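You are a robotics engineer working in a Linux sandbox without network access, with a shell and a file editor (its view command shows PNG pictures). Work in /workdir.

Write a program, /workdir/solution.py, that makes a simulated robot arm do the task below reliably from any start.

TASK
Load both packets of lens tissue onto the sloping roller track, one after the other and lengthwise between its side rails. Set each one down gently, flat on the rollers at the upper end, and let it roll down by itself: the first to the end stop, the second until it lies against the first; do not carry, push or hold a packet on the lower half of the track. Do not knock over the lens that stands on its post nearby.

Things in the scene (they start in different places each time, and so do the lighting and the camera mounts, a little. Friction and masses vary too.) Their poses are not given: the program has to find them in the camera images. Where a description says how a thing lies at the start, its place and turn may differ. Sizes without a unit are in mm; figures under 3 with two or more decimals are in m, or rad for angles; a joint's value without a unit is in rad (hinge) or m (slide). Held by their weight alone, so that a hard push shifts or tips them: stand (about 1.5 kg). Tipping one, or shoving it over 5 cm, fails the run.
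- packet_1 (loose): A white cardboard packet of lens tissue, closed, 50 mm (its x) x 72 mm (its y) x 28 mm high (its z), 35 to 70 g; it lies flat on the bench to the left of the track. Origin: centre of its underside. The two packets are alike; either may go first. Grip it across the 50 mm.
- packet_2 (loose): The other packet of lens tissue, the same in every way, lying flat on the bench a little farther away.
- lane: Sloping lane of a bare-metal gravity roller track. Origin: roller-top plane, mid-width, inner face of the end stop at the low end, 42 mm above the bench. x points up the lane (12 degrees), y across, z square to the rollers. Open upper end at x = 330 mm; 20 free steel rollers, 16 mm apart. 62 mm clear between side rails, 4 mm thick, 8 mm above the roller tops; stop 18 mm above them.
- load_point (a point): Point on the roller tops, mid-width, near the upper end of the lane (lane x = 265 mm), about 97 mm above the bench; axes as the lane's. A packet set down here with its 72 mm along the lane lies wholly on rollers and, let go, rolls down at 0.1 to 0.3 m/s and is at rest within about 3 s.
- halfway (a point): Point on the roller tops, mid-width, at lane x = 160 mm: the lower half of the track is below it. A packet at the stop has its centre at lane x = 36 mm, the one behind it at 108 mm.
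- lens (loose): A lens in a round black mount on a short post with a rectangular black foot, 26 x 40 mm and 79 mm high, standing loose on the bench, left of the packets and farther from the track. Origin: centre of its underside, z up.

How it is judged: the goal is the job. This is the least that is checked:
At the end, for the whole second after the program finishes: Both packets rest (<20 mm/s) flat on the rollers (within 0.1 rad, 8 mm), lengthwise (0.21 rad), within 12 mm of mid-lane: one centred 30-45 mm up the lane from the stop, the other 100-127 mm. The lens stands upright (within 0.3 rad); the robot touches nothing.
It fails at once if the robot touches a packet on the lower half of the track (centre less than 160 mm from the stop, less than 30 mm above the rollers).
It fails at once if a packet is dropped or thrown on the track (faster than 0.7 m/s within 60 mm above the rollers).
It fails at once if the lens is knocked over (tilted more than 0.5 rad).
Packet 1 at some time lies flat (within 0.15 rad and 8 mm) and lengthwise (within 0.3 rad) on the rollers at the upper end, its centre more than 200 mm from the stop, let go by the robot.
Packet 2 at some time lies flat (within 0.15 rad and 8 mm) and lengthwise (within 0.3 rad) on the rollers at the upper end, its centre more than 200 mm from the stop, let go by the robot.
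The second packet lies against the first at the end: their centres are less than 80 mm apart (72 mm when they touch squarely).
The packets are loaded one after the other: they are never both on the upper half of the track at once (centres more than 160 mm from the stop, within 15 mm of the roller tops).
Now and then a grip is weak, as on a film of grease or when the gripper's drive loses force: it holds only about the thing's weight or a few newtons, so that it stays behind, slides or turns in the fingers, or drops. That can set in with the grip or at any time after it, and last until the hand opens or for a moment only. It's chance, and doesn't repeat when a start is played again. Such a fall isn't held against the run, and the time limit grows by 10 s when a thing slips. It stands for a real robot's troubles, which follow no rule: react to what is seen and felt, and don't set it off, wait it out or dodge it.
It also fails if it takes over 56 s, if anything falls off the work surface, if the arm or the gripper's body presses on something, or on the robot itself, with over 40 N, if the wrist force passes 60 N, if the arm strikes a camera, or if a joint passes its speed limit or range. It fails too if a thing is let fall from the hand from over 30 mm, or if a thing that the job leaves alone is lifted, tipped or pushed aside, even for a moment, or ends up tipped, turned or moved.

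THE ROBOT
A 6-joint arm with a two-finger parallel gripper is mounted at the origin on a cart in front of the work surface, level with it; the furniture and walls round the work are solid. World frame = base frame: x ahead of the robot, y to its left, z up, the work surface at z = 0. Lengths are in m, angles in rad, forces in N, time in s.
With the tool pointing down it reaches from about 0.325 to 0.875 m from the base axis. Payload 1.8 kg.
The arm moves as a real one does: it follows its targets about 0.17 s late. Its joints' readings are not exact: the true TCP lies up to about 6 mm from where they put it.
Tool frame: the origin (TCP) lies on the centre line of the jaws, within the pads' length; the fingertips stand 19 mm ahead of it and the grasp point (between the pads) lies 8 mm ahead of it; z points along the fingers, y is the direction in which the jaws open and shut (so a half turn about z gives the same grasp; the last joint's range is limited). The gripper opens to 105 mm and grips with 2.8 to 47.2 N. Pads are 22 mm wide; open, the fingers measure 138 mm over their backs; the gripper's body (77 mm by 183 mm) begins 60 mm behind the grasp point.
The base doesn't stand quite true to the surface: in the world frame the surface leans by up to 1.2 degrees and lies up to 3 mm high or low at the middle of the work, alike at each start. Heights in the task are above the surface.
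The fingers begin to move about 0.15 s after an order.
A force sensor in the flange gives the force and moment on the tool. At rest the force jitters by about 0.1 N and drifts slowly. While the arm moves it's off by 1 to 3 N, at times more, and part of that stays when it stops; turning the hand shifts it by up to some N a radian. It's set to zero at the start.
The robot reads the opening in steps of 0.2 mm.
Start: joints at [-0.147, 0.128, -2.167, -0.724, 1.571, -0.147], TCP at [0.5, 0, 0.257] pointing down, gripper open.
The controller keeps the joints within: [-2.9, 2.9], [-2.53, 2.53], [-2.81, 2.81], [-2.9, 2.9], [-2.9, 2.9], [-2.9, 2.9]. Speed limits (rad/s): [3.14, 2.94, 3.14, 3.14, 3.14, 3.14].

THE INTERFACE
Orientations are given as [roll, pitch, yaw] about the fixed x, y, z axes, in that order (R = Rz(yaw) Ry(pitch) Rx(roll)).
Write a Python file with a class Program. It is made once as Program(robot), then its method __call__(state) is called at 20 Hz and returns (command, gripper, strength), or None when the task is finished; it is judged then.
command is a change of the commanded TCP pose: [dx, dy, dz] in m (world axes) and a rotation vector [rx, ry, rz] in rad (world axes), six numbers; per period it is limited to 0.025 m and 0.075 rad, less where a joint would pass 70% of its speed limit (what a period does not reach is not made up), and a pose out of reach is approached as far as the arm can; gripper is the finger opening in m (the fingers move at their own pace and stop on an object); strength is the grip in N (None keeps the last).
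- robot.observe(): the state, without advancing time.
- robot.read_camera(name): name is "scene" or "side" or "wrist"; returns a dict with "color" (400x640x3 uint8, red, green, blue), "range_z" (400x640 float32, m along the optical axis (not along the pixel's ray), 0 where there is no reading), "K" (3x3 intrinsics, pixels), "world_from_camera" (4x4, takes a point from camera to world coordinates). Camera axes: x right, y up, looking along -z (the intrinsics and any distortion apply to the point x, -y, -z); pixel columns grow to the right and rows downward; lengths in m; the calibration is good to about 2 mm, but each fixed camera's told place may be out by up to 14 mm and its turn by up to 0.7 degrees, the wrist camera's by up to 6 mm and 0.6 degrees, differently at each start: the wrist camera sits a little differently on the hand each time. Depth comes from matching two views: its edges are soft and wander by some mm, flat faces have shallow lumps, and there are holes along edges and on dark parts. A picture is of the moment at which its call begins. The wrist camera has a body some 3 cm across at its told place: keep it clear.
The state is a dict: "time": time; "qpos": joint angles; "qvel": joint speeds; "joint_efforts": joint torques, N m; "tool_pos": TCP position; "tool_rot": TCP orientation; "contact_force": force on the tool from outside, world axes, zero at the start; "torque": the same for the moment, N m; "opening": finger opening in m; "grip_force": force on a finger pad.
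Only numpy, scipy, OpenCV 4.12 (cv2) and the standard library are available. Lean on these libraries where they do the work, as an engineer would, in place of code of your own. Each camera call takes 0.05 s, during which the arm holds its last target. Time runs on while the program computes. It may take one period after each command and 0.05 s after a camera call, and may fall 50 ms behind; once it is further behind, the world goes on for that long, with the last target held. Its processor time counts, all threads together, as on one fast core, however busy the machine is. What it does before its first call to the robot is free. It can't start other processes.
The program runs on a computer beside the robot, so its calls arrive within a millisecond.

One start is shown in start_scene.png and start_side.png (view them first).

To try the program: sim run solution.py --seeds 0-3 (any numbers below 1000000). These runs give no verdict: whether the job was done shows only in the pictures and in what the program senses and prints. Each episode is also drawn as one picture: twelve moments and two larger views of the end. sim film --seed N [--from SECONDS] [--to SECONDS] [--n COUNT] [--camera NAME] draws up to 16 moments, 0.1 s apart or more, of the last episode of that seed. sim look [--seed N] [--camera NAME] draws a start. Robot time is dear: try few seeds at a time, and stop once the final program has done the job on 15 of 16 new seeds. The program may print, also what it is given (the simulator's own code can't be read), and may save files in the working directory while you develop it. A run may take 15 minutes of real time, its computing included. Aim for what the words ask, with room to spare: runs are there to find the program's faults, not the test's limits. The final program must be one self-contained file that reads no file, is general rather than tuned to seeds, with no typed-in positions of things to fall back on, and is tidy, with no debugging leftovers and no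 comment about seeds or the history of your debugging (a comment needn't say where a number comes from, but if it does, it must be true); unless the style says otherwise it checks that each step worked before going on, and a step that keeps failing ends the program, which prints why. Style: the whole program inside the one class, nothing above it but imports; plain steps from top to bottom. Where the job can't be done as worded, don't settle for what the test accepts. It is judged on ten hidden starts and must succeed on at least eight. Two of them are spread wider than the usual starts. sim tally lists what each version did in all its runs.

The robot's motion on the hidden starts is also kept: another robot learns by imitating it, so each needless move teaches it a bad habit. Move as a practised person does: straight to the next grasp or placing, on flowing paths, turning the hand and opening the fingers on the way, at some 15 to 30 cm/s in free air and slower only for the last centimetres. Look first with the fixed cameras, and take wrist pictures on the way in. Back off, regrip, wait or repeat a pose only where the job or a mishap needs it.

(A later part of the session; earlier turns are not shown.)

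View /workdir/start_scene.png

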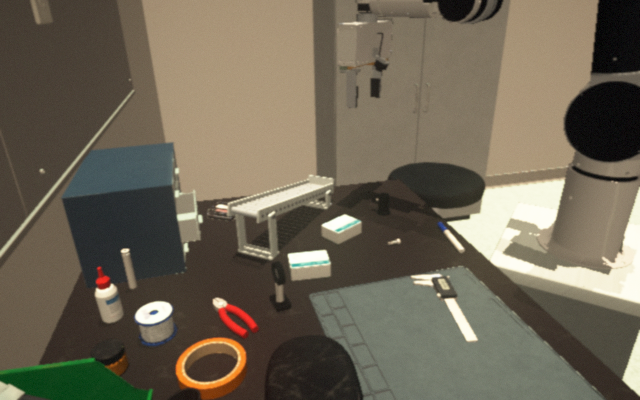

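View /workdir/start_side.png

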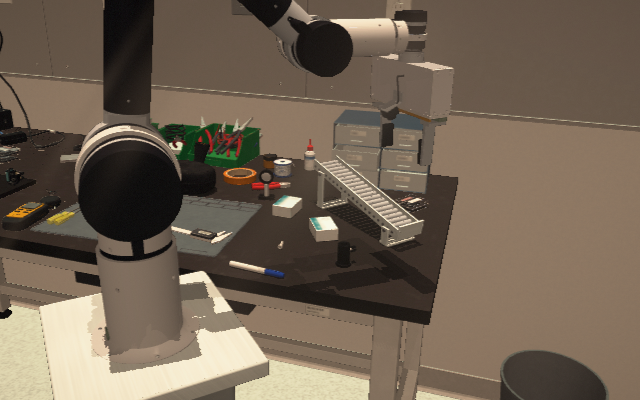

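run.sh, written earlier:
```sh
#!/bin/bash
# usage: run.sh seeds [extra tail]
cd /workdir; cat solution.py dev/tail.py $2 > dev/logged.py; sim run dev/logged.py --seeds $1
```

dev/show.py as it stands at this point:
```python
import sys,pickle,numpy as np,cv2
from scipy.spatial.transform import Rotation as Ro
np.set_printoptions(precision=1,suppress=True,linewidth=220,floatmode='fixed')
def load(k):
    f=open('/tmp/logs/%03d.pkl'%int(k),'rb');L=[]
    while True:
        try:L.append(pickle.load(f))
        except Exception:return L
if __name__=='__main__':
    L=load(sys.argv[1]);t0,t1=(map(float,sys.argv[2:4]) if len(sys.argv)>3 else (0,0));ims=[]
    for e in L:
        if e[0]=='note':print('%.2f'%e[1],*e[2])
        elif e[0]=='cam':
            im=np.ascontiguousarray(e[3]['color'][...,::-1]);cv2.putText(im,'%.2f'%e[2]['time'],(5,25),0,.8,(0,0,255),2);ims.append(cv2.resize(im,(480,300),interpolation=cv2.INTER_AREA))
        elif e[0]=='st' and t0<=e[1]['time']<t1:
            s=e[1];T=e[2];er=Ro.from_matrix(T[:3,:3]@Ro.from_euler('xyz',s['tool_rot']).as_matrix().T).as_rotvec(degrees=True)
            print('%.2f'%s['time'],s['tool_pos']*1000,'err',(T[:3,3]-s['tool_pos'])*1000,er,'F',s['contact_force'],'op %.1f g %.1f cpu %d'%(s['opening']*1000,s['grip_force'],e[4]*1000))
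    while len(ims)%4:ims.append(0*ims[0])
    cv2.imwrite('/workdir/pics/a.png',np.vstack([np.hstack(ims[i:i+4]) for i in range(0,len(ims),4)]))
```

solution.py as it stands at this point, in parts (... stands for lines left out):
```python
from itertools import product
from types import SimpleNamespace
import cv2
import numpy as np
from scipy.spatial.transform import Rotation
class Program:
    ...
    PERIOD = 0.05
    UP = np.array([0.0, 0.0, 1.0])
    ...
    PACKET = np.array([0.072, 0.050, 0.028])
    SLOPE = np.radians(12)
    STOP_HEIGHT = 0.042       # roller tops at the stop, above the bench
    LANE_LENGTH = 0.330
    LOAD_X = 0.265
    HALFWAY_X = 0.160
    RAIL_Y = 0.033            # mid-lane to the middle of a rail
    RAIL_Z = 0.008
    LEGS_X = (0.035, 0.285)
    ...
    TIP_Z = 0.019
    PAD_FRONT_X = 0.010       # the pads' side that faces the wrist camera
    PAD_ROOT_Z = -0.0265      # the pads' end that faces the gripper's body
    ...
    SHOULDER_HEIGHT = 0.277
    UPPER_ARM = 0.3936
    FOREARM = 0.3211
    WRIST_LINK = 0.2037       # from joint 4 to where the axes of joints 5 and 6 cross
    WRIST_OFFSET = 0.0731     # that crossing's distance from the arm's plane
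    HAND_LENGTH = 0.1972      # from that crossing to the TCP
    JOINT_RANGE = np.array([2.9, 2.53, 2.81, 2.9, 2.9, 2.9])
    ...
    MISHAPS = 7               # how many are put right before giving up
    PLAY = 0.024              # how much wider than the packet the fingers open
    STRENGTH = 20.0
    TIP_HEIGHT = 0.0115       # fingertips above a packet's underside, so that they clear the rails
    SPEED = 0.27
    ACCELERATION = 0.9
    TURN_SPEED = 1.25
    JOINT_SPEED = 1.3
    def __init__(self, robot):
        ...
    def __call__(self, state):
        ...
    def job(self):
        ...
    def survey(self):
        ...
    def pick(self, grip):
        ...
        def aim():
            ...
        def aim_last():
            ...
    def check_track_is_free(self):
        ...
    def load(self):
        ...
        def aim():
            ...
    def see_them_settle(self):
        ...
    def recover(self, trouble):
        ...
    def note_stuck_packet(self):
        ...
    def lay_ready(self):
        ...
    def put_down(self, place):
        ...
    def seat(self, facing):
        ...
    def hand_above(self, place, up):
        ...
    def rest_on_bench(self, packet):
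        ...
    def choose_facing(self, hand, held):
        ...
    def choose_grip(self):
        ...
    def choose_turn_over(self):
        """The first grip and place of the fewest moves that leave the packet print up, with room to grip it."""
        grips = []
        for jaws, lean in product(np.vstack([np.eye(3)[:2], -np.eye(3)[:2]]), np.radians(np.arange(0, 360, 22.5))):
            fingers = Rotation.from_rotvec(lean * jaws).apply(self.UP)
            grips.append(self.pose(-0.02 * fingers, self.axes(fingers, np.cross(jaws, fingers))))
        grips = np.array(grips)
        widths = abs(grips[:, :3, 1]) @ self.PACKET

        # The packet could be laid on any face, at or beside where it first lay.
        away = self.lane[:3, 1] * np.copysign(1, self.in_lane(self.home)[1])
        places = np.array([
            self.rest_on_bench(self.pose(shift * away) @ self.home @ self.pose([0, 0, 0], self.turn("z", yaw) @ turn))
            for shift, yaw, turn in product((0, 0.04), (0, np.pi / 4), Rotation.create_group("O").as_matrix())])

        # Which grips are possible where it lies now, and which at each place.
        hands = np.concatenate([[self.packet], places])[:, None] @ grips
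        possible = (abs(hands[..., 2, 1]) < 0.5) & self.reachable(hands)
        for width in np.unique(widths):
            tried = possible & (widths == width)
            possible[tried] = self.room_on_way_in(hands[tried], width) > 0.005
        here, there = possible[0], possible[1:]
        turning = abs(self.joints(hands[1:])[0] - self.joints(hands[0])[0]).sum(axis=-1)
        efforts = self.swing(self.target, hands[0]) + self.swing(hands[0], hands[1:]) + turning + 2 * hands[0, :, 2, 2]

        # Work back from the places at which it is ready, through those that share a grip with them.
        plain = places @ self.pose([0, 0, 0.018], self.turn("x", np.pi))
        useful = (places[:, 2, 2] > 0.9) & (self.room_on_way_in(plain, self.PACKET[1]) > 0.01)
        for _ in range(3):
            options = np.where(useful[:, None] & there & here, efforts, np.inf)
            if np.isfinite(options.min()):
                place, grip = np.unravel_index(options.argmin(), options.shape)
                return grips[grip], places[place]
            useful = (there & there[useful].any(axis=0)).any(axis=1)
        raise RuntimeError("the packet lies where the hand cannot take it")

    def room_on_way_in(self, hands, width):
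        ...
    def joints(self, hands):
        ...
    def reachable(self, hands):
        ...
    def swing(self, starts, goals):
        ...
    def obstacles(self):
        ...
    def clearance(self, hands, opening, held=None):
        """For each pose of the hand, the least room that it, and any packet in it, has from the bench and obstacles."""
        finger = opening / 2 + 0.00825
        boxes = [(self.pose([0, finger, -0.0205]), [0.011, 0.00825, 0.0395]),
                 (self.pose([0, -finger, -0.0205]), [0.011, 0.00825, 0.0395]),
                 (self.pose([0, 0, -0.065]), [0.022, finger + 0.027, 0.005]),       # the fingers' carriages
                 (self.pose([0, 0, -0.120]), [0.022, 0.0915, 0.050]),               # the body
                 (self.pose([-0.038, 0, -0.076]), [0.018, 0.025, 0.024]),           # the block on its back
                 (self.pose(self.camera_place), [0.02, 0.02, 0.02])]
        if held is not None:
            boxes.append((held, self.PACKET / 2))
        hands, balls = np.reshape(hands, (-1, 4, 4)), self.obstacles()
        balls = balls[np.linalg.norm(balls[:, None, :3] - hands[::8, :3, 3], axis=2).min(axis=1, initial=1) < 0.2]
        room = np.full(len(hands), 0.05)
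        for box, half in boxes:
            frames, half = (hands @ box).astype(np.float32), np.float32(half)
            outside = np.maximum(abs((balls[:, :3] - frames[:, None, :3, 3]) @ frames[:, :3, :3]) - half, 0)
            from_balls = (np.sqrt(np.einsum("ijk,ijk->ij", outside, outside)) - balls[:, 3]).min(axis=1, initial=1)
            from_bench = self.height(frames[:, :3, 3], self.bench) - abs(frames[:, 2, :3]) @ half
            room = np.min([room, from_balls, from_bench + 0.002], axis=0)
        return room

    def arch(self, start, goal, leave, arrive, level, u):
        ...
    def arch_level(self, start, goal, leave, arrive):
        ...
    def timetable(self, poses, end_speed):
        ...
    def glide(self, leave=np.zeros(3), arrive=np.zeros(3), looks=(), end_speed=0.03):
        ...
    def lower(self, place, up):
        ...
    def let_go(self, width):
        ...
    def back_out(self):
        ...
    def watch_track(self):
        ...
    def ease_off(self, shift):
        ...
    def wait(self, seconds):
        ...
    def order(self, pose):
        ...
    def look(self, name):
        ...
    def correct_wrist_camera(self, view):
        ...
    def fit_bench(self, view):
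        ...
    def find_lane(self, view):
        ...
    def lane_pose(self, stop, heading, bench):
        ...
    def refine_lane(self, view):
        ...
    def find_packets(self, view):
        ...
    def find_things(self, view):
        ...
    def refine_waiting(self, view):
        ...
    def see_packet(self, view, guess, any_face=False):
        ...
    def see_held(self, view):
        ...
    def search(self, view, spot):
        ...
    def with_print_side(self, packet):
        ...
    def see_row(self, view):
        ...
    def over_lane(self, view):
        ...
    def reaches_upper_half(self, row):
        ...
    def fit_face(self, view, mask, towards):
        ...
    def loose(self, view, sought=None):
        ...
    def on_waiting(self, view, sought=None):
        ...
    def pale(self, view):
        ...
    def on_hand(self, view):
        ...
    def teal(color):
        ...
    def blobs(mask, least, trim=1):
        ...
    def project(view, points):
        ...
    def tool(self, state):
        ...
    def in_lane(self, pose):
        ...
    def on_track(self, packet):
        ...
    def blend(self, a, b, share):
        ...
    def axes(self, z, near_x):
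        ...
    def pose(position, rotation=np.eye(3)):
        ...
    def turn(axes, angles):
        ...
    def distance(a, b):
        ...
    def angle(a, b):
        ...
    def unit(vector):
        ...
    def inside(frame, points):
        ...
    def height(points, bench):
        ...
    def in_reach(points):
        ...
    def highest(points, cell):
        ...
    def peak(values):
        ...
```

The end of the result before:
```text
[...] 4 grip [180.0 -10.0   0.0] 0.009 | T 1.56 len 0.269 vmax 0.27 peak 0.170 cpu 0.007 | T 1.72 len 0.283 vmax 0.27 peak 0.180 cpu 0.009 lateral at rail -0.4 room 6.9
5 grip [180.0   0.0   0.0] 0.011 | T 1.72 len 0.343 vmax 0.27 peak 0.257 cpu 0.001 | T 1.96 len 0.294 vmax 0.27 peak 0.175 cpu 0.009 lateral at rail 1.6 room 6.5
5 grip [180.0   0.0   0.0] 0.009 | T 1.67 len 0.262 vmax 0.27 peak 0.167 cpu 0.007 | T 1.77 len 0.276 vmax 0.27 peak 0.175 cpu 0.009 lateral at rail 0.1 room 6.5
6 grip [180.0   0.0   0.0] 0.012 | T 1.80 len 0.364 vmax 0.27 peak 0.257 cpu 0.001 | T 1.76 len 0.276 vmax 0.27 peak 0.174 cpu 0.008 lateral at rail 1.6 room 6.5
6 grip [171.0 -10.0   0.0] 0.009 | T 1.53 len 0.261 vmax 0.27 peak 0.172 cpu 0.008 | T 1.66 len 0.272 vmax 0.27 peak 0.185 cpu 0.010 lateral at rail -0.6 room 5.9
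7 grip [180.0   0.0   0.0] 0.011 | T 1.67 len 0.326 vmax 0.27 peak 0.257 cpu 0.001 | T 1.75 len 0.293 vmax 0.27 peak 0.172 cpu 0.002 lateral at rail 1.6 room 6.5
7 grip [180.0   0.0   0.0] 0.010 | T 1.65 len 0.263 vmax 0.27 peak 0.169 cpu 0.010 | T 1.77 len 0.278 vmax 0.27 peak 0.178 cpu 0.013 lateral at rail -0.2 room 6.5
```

```bash
cd /workdir; python3 - <<'E'
s=open('solution.py').read()
a=s.index('        grips = []\n        for jaws, lean'); b=s.index('        widths =')
s=s[:a]+'''        grips, off_centre = [], []
        for (across, along), sign, shift, lean in product(((0, 1), (1, 0), (2, 0)), (1, -1), (0, 1, -1),
                                                          np.radians(np.arange(0, 360, 22.5))):
            jaws, length = sign * np.eye(3)[across], np.eye(3)[along]
            fingers = Rotation.from_rotvec(lean * jaws).apply(length)
            centre = shift * (self.PACKET[along] / 2 - 0.018) * length
            if (centre - 0.012 * fingers) @ length * shift < self.PACKET[along] / 2 - 0.009:
                grips.append(self.pose(centre - 0.02 * fingers, self.axes(fingers, np.cross(jaws, fingers))))
                off_centre.append(abs(shift))
        grips = np.array(grips)
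'''+s[b:]
s=s.replace('''        efforts = self.swing(self.target, hands[0]) + self.swing(hands[0], hands[1:]) + turning + 2 * hands[0, :, 2, 2]
''','''        efforts = (self.swing(self.target, hands[0]) + self.swing(hands[0], hands[1:]) + turning
                   + 2 * hands[0, :, 2, 2] + 2 * np.array(off_centre))
''')
s=s.replace('''        balls = balls[np.linalg.norm(balls[:, None, :3] - hands[::8, :3, 3], axis=2).min(axis=1, initial=1) < 0.2]
''','''        low, high = hands[:, :3, 3].min(axis=0, initial=1), hands[:, :3, 3].max(axis=0, initial=-1)
        balls = balls[np.linalg.norm(balls[:, :3] - np.clip(balls[:, :3], low, high), axis=1) < 0.17]
''')
open('solution.py','w').write(s)
E
python3 dev/off4.py | tail -24;  dev/run.sh 11-12 dev/drop.py
```

```text
   flat y  50:  FAIL0    FAIL0    1 (0.47) 1 (0.47) FAIL0   
   flat y  70:  1 (0.44) FAIL0    0 (0.01) 0 (0.01) FAIL0   
   flat y 100:  0 (0.01) 0 (0.01) 0 (0.01) 0 (0.01) 0 (0.01)
   flat y 130:  0 (0.01) 0 (0.01) 0 (0.01) 0 (0.01) 0 (0.01)
  side+ y  50:  FAIL0    FAIL0    2 (0.76) 2 (0.80) FAIL0   
  side+ y  70:  2 (0.76) 2 (0.78) 2 (0.76) 2 (0.76) 2 (0.76)
  side+ y 100:  2 (0.72) 2 (0.71) 2 (0.71) 2 (0.66) 2 (0.67)
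  side+ y 130:  2 (0.67) 2 (0.67) 2 (0.65) 2 (0.67) 2 (0.70)
  side- y  50:  FAIL0    FAIL0    2 (0.76) 2 (0.77) FAIL0   
  side- y  70:  2 (0.71) 2 (0.72) 2 (0.71) 2 (0.73) 2 (0.73)
  side- y 100:  2 (0.67) 1 (0.36) 1 (0.37) 2 (0.70) 2 (0.72)
  side- y 130:  2 (0.71) 1 (0.37) 1 (0.35) 2 (0.66) 2 (0.67)
   end+ y  50:  FAIL0    FAIL0    FAIL0    FAIL0    FAIL0   
   end+ y  70:  2 (0.68) 2 (0.67) 2 (0.64) 2 (0.63) 2 (0.63)
   end+ y 100:  2 (0.58) 2 (0.58) 2 (0.56) 2 (0.57) 1 (0.29)
   end+ y 130:  2 (0.55) 2 (0.54) 2 (0.58) 2 (0.64) 1 (0.34)
   end- y  50:  FAIL0    FAIL0    FAIL0    FAIL0    FAIL0   
   end- y  70:  2 (0.71) 2 (0.73) 2 (0.73) 2 (0.71) 2 (0.71)
   end- y 100:  1 (0.35) 2 (0.66) 2 (0.66) 2 (0.67) 2 (0.67)
   end- y 130:  1 (0.36) 2 (0.66) 2 (0.65) 2 (0.65) 2 (0.65)
 upside y  50:  FAIL0    FAIL0    3 (1.10) 3 (1.07) FAIL0   
 upside y  70:  3 (1.03) FAIL0    3 (1.08) 3 (1.08) FAIL0   
 upside y 100:  3 (1.03) 2 (0.71) 2 (0.71) 3 (1.04) 2 (0.71)
 upside y 130:  4 (1.34) 2 (0.70) 2 (0.72) 3 (1.02) 2 (0.70)
seed 11: stopped at 23.08 s: the program stopped with an error, or used up its computing time (23.08 s, 0.53 s of it while the program computed)
  peaks (forces smoothed over 0.04 s; joint_speed as a share of its limit): {'wrist_N': 14.74, 'joint_speed': 0.47}
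  printed:
    Traceback (most recent call last):
      File "/workdir/dev/logged.py", line 997, in __call__
        out = Logged.__call__(s, st)
      File "/workdir/dev/logged.py", line 981, in __call__
        t = time.process_time(); out = Base.__call__(s, st)
                                       ~~~~~~~~~~~~~^^^^^^^
      File "/workdir/dev/logged.py", line 73, in __call__
        return next(self.steps, None)
      File "/workdir/dev/logged.py", line 95, in job
        trouble = ((yield from self.pick(grip))
                    ^^^^^^^^^^^^^^^^^^^^^^^^^^
      File "/workdir/dev/logged.py", line 147, in pick
        trouble = yield from self.glide(leave=-0.02 * among_things * self.target[:3, 2],
                  ^^^^^^^^^^^^^^^^^^^^^^^^^^^^^^^^^^^^^^^^^^^^^^^^^^^^^^^^^^^^^^^^^^^^^^
      File "/workdir/dev/logged.py", line 517, in glide
        trouble = looks.pop(0)[1]() if due else None
                  ~~~~~~~~~~~~~~~^^
      File "/workdir/dev/logged.py", line 131, in aim
        view = self.look("wrist")
      File "/workdir/dev/logged.py", line 584, in look
        shot = self.robot.read_camera(name)
      File "/workdir/dev/logged.py", line 967, in read_camera
        d = s.r.read_camera(n); pickle.dump(('cam', n, s.st, d), s.f); return d
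                                ~~~~~~~~~~~^^^^^^^^^^^^^^^^^^^^^^^^^^
    OSError: [Errno 27] File too large
    log 12
    STAGED DROP 3.05 [0.17  0.105 0.03 ]
    Looking again, because the packet slipped out of the hand.
    found 4.8 [211.4, 124.6, -75.3, 176.4, -11.0, -160.4]
    Looking again, because the packet had to be laid ready first.
    found 10.9 [142.5, 155.1, -36.6, 158.6, 79.0, -177.2]
    Looking again, because the packet had to be laid ready first.
    found 17.3 [138.3, 156.9, -58.0, -3.9, -10.8, -156.5]
seed 12: stopped at 22.40 s: the program stopped with an error, or used up its computing time (22.4 s, 1.1 s of it while the program computed)
  peaks (forces smoothed over 0.04 s; joint_speed as a share of its limit): {'wrist_N': 50.3, 'joint_speed': 0.46}
  printed:
    Traceback (most recent call last):
      File "/workdir/dev/logged.py", line 997, in __call__
        out = Logged.__call__(s, st)
      File "/workdir/dev/logged.py", line 981, in __call__
        t = time.process_time(); out = Base.__call__(s, st)
                                       ~~~~~~~~~~~~~^^^^^^^
      File "/workdir/dev/logged.py", line 73, in __call__
        return next(self.steps, None)
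      File "/workdir/dev/logged.py", line 100, in job
        yield from self.recover(trouble)
      File "/workdir/dev/logged.py", line 261, in recover
        found = self.search(self.look("wrist"), spot)
                            ~~~~~~~~~^^^^^^^^^
      File "/workdir/dev/logged.py", line 584, in look
        shot = self.robot.read_camera(name)
      File "/workdir/dev/logged.py", line 967, in read_camera
        d = s.r.read_camera(n); pickle.dump(('cam', n, s.st, d), s.f); return d
                                ~~~~~~~~~~~^^^^^^^^^^^^^^^^^^^^^^^^^^
    OSError: [Errno 27] File too large
    log 13
    STAGED DROP 3.0417 [0.181 0.097 0.029]
    Looking again, because the packet slipped out of the hand.
    found 5.6 [164.4, 104.4, -63.9, 167.8, -3.5, -106.6]
    Looking again, because the packet had to be laid ready first.
    found 11.3 [140.0, 170.4, -57.7, 168.4, -4.3, -110.1]
    Looking again, because the packet had to be laid ready first.
    found 18.5 [145.6, 163.2, -47.8, -100.6, 5.2, -64.3]
    Looking again, because the hand ran into something.
seed 11 drawn, picture: /workdir/pics/film_22_11.png
seed 12 drawn, picture: /workdir/pics/film_22_12.png
2 run
```

```bash
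cd /workdir; python3 - <<'E'
s=open('dev/tail.py').read()
s=s.replace("d = s.r.read_camera(n); pickle.dump(('cam', n, s.st, d), s.f); return d","""d = s.r.read_camera(n)
        pickle.dump(('cam', n, s.st, d if s.f.tell() < 40e6 else {'color': d['color'][::3, ::3].copy()}), s.f); return d""")
open('dev/tail.py','w').write(s)
s=open('dev/show.py').read()
s=s.replace("im=np.ascontiguousarray(e[3]['color'][...,::-1]);","im=cv2.resize(np.ascontiguousarray(e[3]['color'][...,::-1]),(640,400));")
s=s.replace("        elif e[0]=='cam':","        elif e[0]=='cam' and (len(sys.argv)<4 or t0<=e[2]['time']<t1):").replace("if e[0]=='note':print","if e[0]=='note' and (len(sys.argv)<4 or t0<=e[1]<t1):print")
open('dev/show.py','w').write(s)
E
python3 dev/show.py 13 11 23 | cut -c1-140 | grep -v lane | awk 'NR%3==0 || /packet|held/'; sim film --seed 12 --from 11.5 --to 22 --n 16 --camera scene
```

View /workdir/pics/a.png

```text
11.18 [364.4 150.1  86.7] err [-0.4  0.1 -0.3] [-0.1  0.0  0.0] F [ 0.9 -1.3 -0.8] op 95.9 g 0.0 cpu 0
11.33 packet [379.6, 178.8, 12.4, 0.4, -0.2, -28.9]
11.97 [364.5 150.2  87.3] err [-1.3 -1.6  3.2] [-0.1  0.1 -0.0] F [ 0.9 -0.8 -0.3] op 95.9 g 0.0 cpu 0
12.12 [363.5 149.3  87.9] err [-3.5 -6.7 18.7] [-0.3 -0.2 -0.0] F [ 0.9 -0.6 -0.7] op 96.1 g 0.0 cpu 0
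12.28 [365.5 147.0  96.3] err [-4.0 -1.7 14.6] [-4.2  1.4  0.0] F [ 0.6  0.4 -0.0] op 96.1 g 0.0 cpu 0
12.43 [366.4 143.1 105.0] err [-2.6  6.3  5.9] [-5.5  2.0  0.5] F [ 0.5 -1.2 -0.6] op 96.1 g 0.0 cpu 0
12.57 [369.1 146.1 108.2] err [-2.7  8.1  1.6] [-6.0  2.6  0.5] F [ 0.3 -0.1 -0.1] op 96.1 g 0.0 cpu 0
12.72 [371.1 150.3 106.8] err [-1.7  9.4  1.1] [-6.5  2.8  0.5] F [ 0.4 -0.7 -0.3] op 96.1 g 0.0 cpu 0
12.88 [373.6 155.2 104.8] err [-1.0 10.6  0.5] [-7.0  3.0  0.5] F [ 0.7 -0.7  0.9] op 96.1 g 0.0 cpu 0
12.97 packet None
12.97 packet [379.4, 178.4, 12.1, -179.8, -0.1, -28.5]
13.12 [379.2 164.9 100.6] err [-0.4 12.2 -1.4] [-7.9  3.5  0.7] F [ 0.2 -0.9  0.4] op 96.1 g 0.0 cpu 0
13.28 [382.5 171.0  96.2] err [ 0.4 13.6 -1.6] [-8.2  3.6  0.7] F [ 0.8 -1.6  0.2] op 96.1 g 0.0 cpu 0
13.43 [386.5 178.0  92.2] err [ 0.6 14.4 -2.9] [-8.5  3.8  0.7] F [ 0.3 -1.4  0.1] op 96.1 g 0.0 cpu 0
13.57 [392.5 186.1  91.2] err [-0.9 14.5 -8.3] [-8.9  4.4  0.7] F [ 1.4 -1.8  1.1] op 96.1 g 0.0 cpu 0
13.72 [397.1 194.1  85.9] err [ -0.8  15.1 -11.1] [-9.0  4.5  0.8] F [ 0.1 -2.1  1.8] op 96.1 g 0.0 cpu 0
13.82 packet None
13.82 packet [379.5, 177.8, 12.0, -179.9, 0.2, -29.4]
13.97 [405.4 208.7  71.7] err [ -6.4   4.7 -18.8] [-3.8  1.8  0.1] F [ 1.4 -0.6  0.9] op 96.1 g 0.0 cpu 0
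14.12 [406.9 211.3  57.6] err [-14.8 -10.8 -19.4] [-1.0  0.2  0.3] F [2.0 0.3 1.8] op 96.1 g 0.0 cpu 0
14.28 [404.2 208.0  45.0] err [-16.0 -14.6 -15.1] [-0.3  0.1  0.0] F [ 1.3 -1.0  2.4] op 96.1 g 0.0 cpu 0
14.43 [398.3 201.3  34.4] err [-11.8 -11.2  -8.2] [-0.1  0.0 -0.1] F [ 0.6 -1.1  1.1] op 96.1 g 0.0 cpu 0
14.57 [395.8 195.6  27.7] err [-9.4 -5.5 -1.5] [-0.1  0.0 -0.0] F [ 0.1 -0.6  1.3] op 96.1 g 0.0 cpu 0
14.72 [395.1 193.7  25.4] err [-8.7 -3.6  0.7] [-0.0 -0.0  0.0] F [-1.8  0.1  3.1] op 84.2 g 0.0 cpu 0
14.88 [395.3 193.3  25.2] err [-8.9 -3.2  2.1] [-0.1  0.0  0.0] F [-2.7  0.1  6.6] op 72.2 g 19.9 cpu 4
15.03 [395.4 193.3  25.2] err [-9.1 -3.8 18.0] [ 2.9 -0.3  1.2] F [-2.6  0.3  7.2] op 72.2 g 19.9 cpu 0
15.18 [392.8 191.0  29.3] err [-6.8 -3.8 25.3] [11.5 -2.1  4.1] F [-0.6 -0.2 -0.9] op 72.2 g 19.9 cpu 0
15.32 [394.1 190.3  44.0] err [-8.4 -5.3 16.8] [13.5 -2.1  5.1] F [ 1.1 -1.0  0.0] op 72.2 g 19.9 cpu 0
15.47 [394.2 188.4  53.5] err [-9.0 -5.8 12.0] [14.3 -2.1  5.6] F [ 1.2 -0.8  0.2] op 72.2 g 19.9 cpu 0
15.62 [393.3 186.0  58.3] err [-8.5 -5.9 10.5] [14.7 -2.3  5.7] F [ 0.6 -1.5  0.1] op 72.2 g 19.9 cpu 0
15.78 [393.1 183.7  63.5] err [-8.7 -6.0  7.8] [14.3 -2.2  5.5] F [ 0.7 -0.5 -1.4] op 72.2 g 19.9 cpu 0
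15.93 [393.9 181.5  69.1] err [-9.9 -6.3  3.9] [14.0 -1.8  5.3] F [ 1.2 -1.0 -0.6] op 72.2 g 19.9 cpu 0
16.07 [392.9 178.9  70.5] err [-9.3 -6.4  3.5] [14.1 -1.9  5.2] F [ 1.3 -0.3 -0.9] op 72.2 g 19.9 cpu 0
16.23 [392.2 176.3  71.5] err [-9.0 -6.6  2.7] [14.0 -1.8  5.0] F [ 1.1 -0.5 -0.9] op 72.2 g 19.9 cpu 0
16.38 [392.8 173.5  73.0] err [-10.1  -6.9  -0.5] [12.4 -1.2  4.3] F [ 2.6 -0.5 -0.9] op 72.2 g 19.9 cpu 0
16.52 [387.1 170.1  69.2] err [-4.6 -4.8 -8.2] [ 4.6 -1.0  1.3] F [ 1.3 -0.4 -2.4] op 72.2 g 19.9 cpu 0
16.68 [389.7 167.3  65.3] err [ -7.2  -2.0 -12.2] [1.1 0.1 0.2] F [ 2.1 -0.7 -0.5] op 72.2 g 19.9 cpu 0
16.82 [387.6 167.9  53.3] err [-5.1 -2.7 -4.3] [ 0.2 -0.6 -0.0] F [ 1.3 -0.2 -0.9] op 72.2 g 19.9 cpu 0
16.98 [389.5 168.6  48.4] err [-7.1 -3.4  1.0] [-0.1 -0.3 -0.1] F [-0.5 -0.5  7.4] op 72.2 g 19.9 cpu 0
17.12 [391.3 168.8  48.0] err [-8.8 -3.5  1.4] [-0.2  0.1 -0.0] F [-1.3 -0.6 12.4] op 72.0 g 19.9 cpu 0
17.27 [391.2 168.7  47.8] err [-7.8 -6.5  4.8] [-0.2  0.0 -0.0] F [ 1.9 -0.5 -0.7] op 83.8 g 0.0 cpu 0
17.43 [390.2 166.6  47.0] err [ -2.0 -20.5  21.9] [-0.1 -0.3 -0.1] F [ 1.0  0.5 -1.3] op 95.7 g 0.0 cpu 0
17.57 [392.4 156.0  55.9] err [  0.2 -24.3  27.8] [-0.2 -0.7 -0.1] F [ 1.5  0.7 -1.5] op 96.1 g 0.0 cpu 0
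17.73 [399.9 140.5  74.5] err [ -5.1 -16.3  16.7] [-0.1 -0.1 -0.0] F [ 1.2 -1.1 -1.6] op 96.1 g 0.0 cpu 0
17.93 [404.1 128.9  87.6] err [-9.3 -4.7  3.8] [-0.0  0.2  0.1] F [ 1.5 -0.2  0.0] op 96.1 g 0.0 cpu 0
18.07 [403.3 127.4  88.4] err [-8.5 -3.2  3.0] [-0.1 -0.1 -0.0] F [ 1.6  0.1 -0.8] op 96.1 g 0.0 cpu 0
18.27 [403.2 127.2  88.8] err [-8.4 -3.1  2.5] [-0.1 -0.2 -0.0] F [ 1.7  0.2 -0.9] op 96.1 g 0.0 cpu 0
18.43 [403.5 127.1  89.5] err [-8.7 -2.9  1.9] [-0.0 -0.1 -0.1] F [ 1.3 -0.0 -0.5] op 96.1 g 0.0 cpu 0
18.52 packet [387.1, 181.1, 23.4, -89.3, -0.6, 17.9]
18.52 GRIP None
19.20 [403.7 126.9  89.8] err [-6.8 -9.6  8.5] [-0.0 -0.1 -0.0] F [ 1.8  0.0 -0.5] op 96.1 g 0.0 cpu 0
19.35 [403.6 123.0  92.5] err [ -3.9 -14.8  17.4] [-2.2 -1.0 -0.1] F [ 1.8  0.7 -1.4] op 96.1 g 0.0 cpu 0
19.50 [408.1 113.2 103.9] err [-9.6  1.0  8.6] [-8.4 -2.8 -0.0] F [ 0.0  0.7 -1.6] op 96.1 g 0.0 cpu 0
19.65 [414.1 109.1 112.6] err [-17.7  13.9  -0.2] [-10.4  -2.9   0.4] F [ 2.1 -1.3  0.0] op 96.1 g 0.0 cpu 0
19.80 [413.2 116.0 115.5] err [-19.5  18.5  -4.7] [-12.3  -3.4   0.4] F [ 1.9 -1.5 -0.8] op 96.1 g 0.0 cpu 0
19.95 [411.1 126.5 115.0] err [-20.7  21.3  -6.8] [-13.5  -3.8   0.4] F [ 2.1 -1.1 -0.1] op 96.1 g 0.0 cpu 0
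20.10 [407.8 139.5 111.9] err [-21.0  23.1  -7.5] [-14.6  -4.4   0.4] F [ 1.6 -0.2  0.3] op 96.1 g 0.0 cpu 0
20.15 packet None
20.15 packet [386.9, 180.3, 23.2, -90.2, -0.4, 16.9]
20.15 [406.6 144.1 110.8] err [-21.2  24.0  -8.1] [-15.3  -4.5   0.3] F [ 1.5 -1.6  0.5] op 96.1 g 0.0 cpu 17
20.35 [397.6 160.2 104.0] err [-16.2  24.7  -7.2] [-15.3  -4.9   0.3] F [ 0.4 -1.5  0.8] op 96.1 g 0.0 cpu 0
20.50 [396.1 174.9 101.2] err [-18.6  26.2 -11.3] [-15.6  -4.5   0.6] F [ 3.3 -0.7  1.4] op 96.1 g 0.0 cpu 0
20.65 [391.9 192.1  94.4] err [-18.4  26.9 -16.5] [-15.2  -4.5   0.8] F [ 2.5 -1.3  1.2] op 96.1 g 0.0 cpu 0
20.70 packet None
20.70 packet [386.8, 180.2, 23.1, -91.0, -0.2, 17.1]
20.70 [390.6 197.7  92.0] err [-17.8  24.9 -20.8] [-13.1  -3.8   1.0] F [ 1.6 -2.2  1.1] op 96.1 g 0.0 cpu 18
20.90 [387.4 218.4  80.5] err [-11.1  -5.6 -23.1] [-3.3 -0.5  0.7] F [ 1.9 -0.1  1.2] op 96.1 g 0.0 cpu 0
21.05 [387.2 217.8  66.9] err [ -7.2 -16.5 -21.9] [-0.9 -0.1  0.3] F [ 1.5 -1.4  1.5] op 96.1 g 0.0 cpu 0
21.20 [393.3 212.2  54.7] err [-1.6 -1.1  2.3] [-0.4  0.6 -0.2] F [-5.2  1.7 31.0] op 96.1 g 12.2 cpu 0
21.35 [394.2 207.3  47.8] err [-1.9  6.2 11.8] [ 0.1 -0.2 -0.1] F [ 0.3 -1.5 -0.2] op 96.1 g 0.0 cpu 0
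21.50 [400.7 211.9  55.2] err [-11.9  12.9  15.9] [ 0.1 -0.0  0.1] F [ 2.4 -0.9  1.2] op 96.1 g 0.0 cpu 0
21.65 [399.9 217.1  62.4] err [-16.5  25.3  26.4] [ 0.3 -0.2  0.6] F [ 1.9 -2.0  1.1] op 96.1 g 0.0 cpu 0
21.80 [396.5 232.9  79.0] err [-16.0  18.7  19.2] [ 0.2 -0.1  0.5] F [ 1.8 -1.6  1.8] op 96.1 g 0.0 cpu 0
21.95 [393.6 245.7  93.2] err [-13.8   7.9   7.1] [-0.0  0.2  0.4] F [ 2.4 -0.3  2.7] op 96.1 g 0.0 cpu 4
22.15 [390.5 252.2  97.9] err [-10.7   1.4   2.4] [-0.0  0.1  0.3] F [ 2.1 -1.0  1.7] op 96.1 g 0.0 cpu 0
picture: /workdir/pics/part_2_12.png
```

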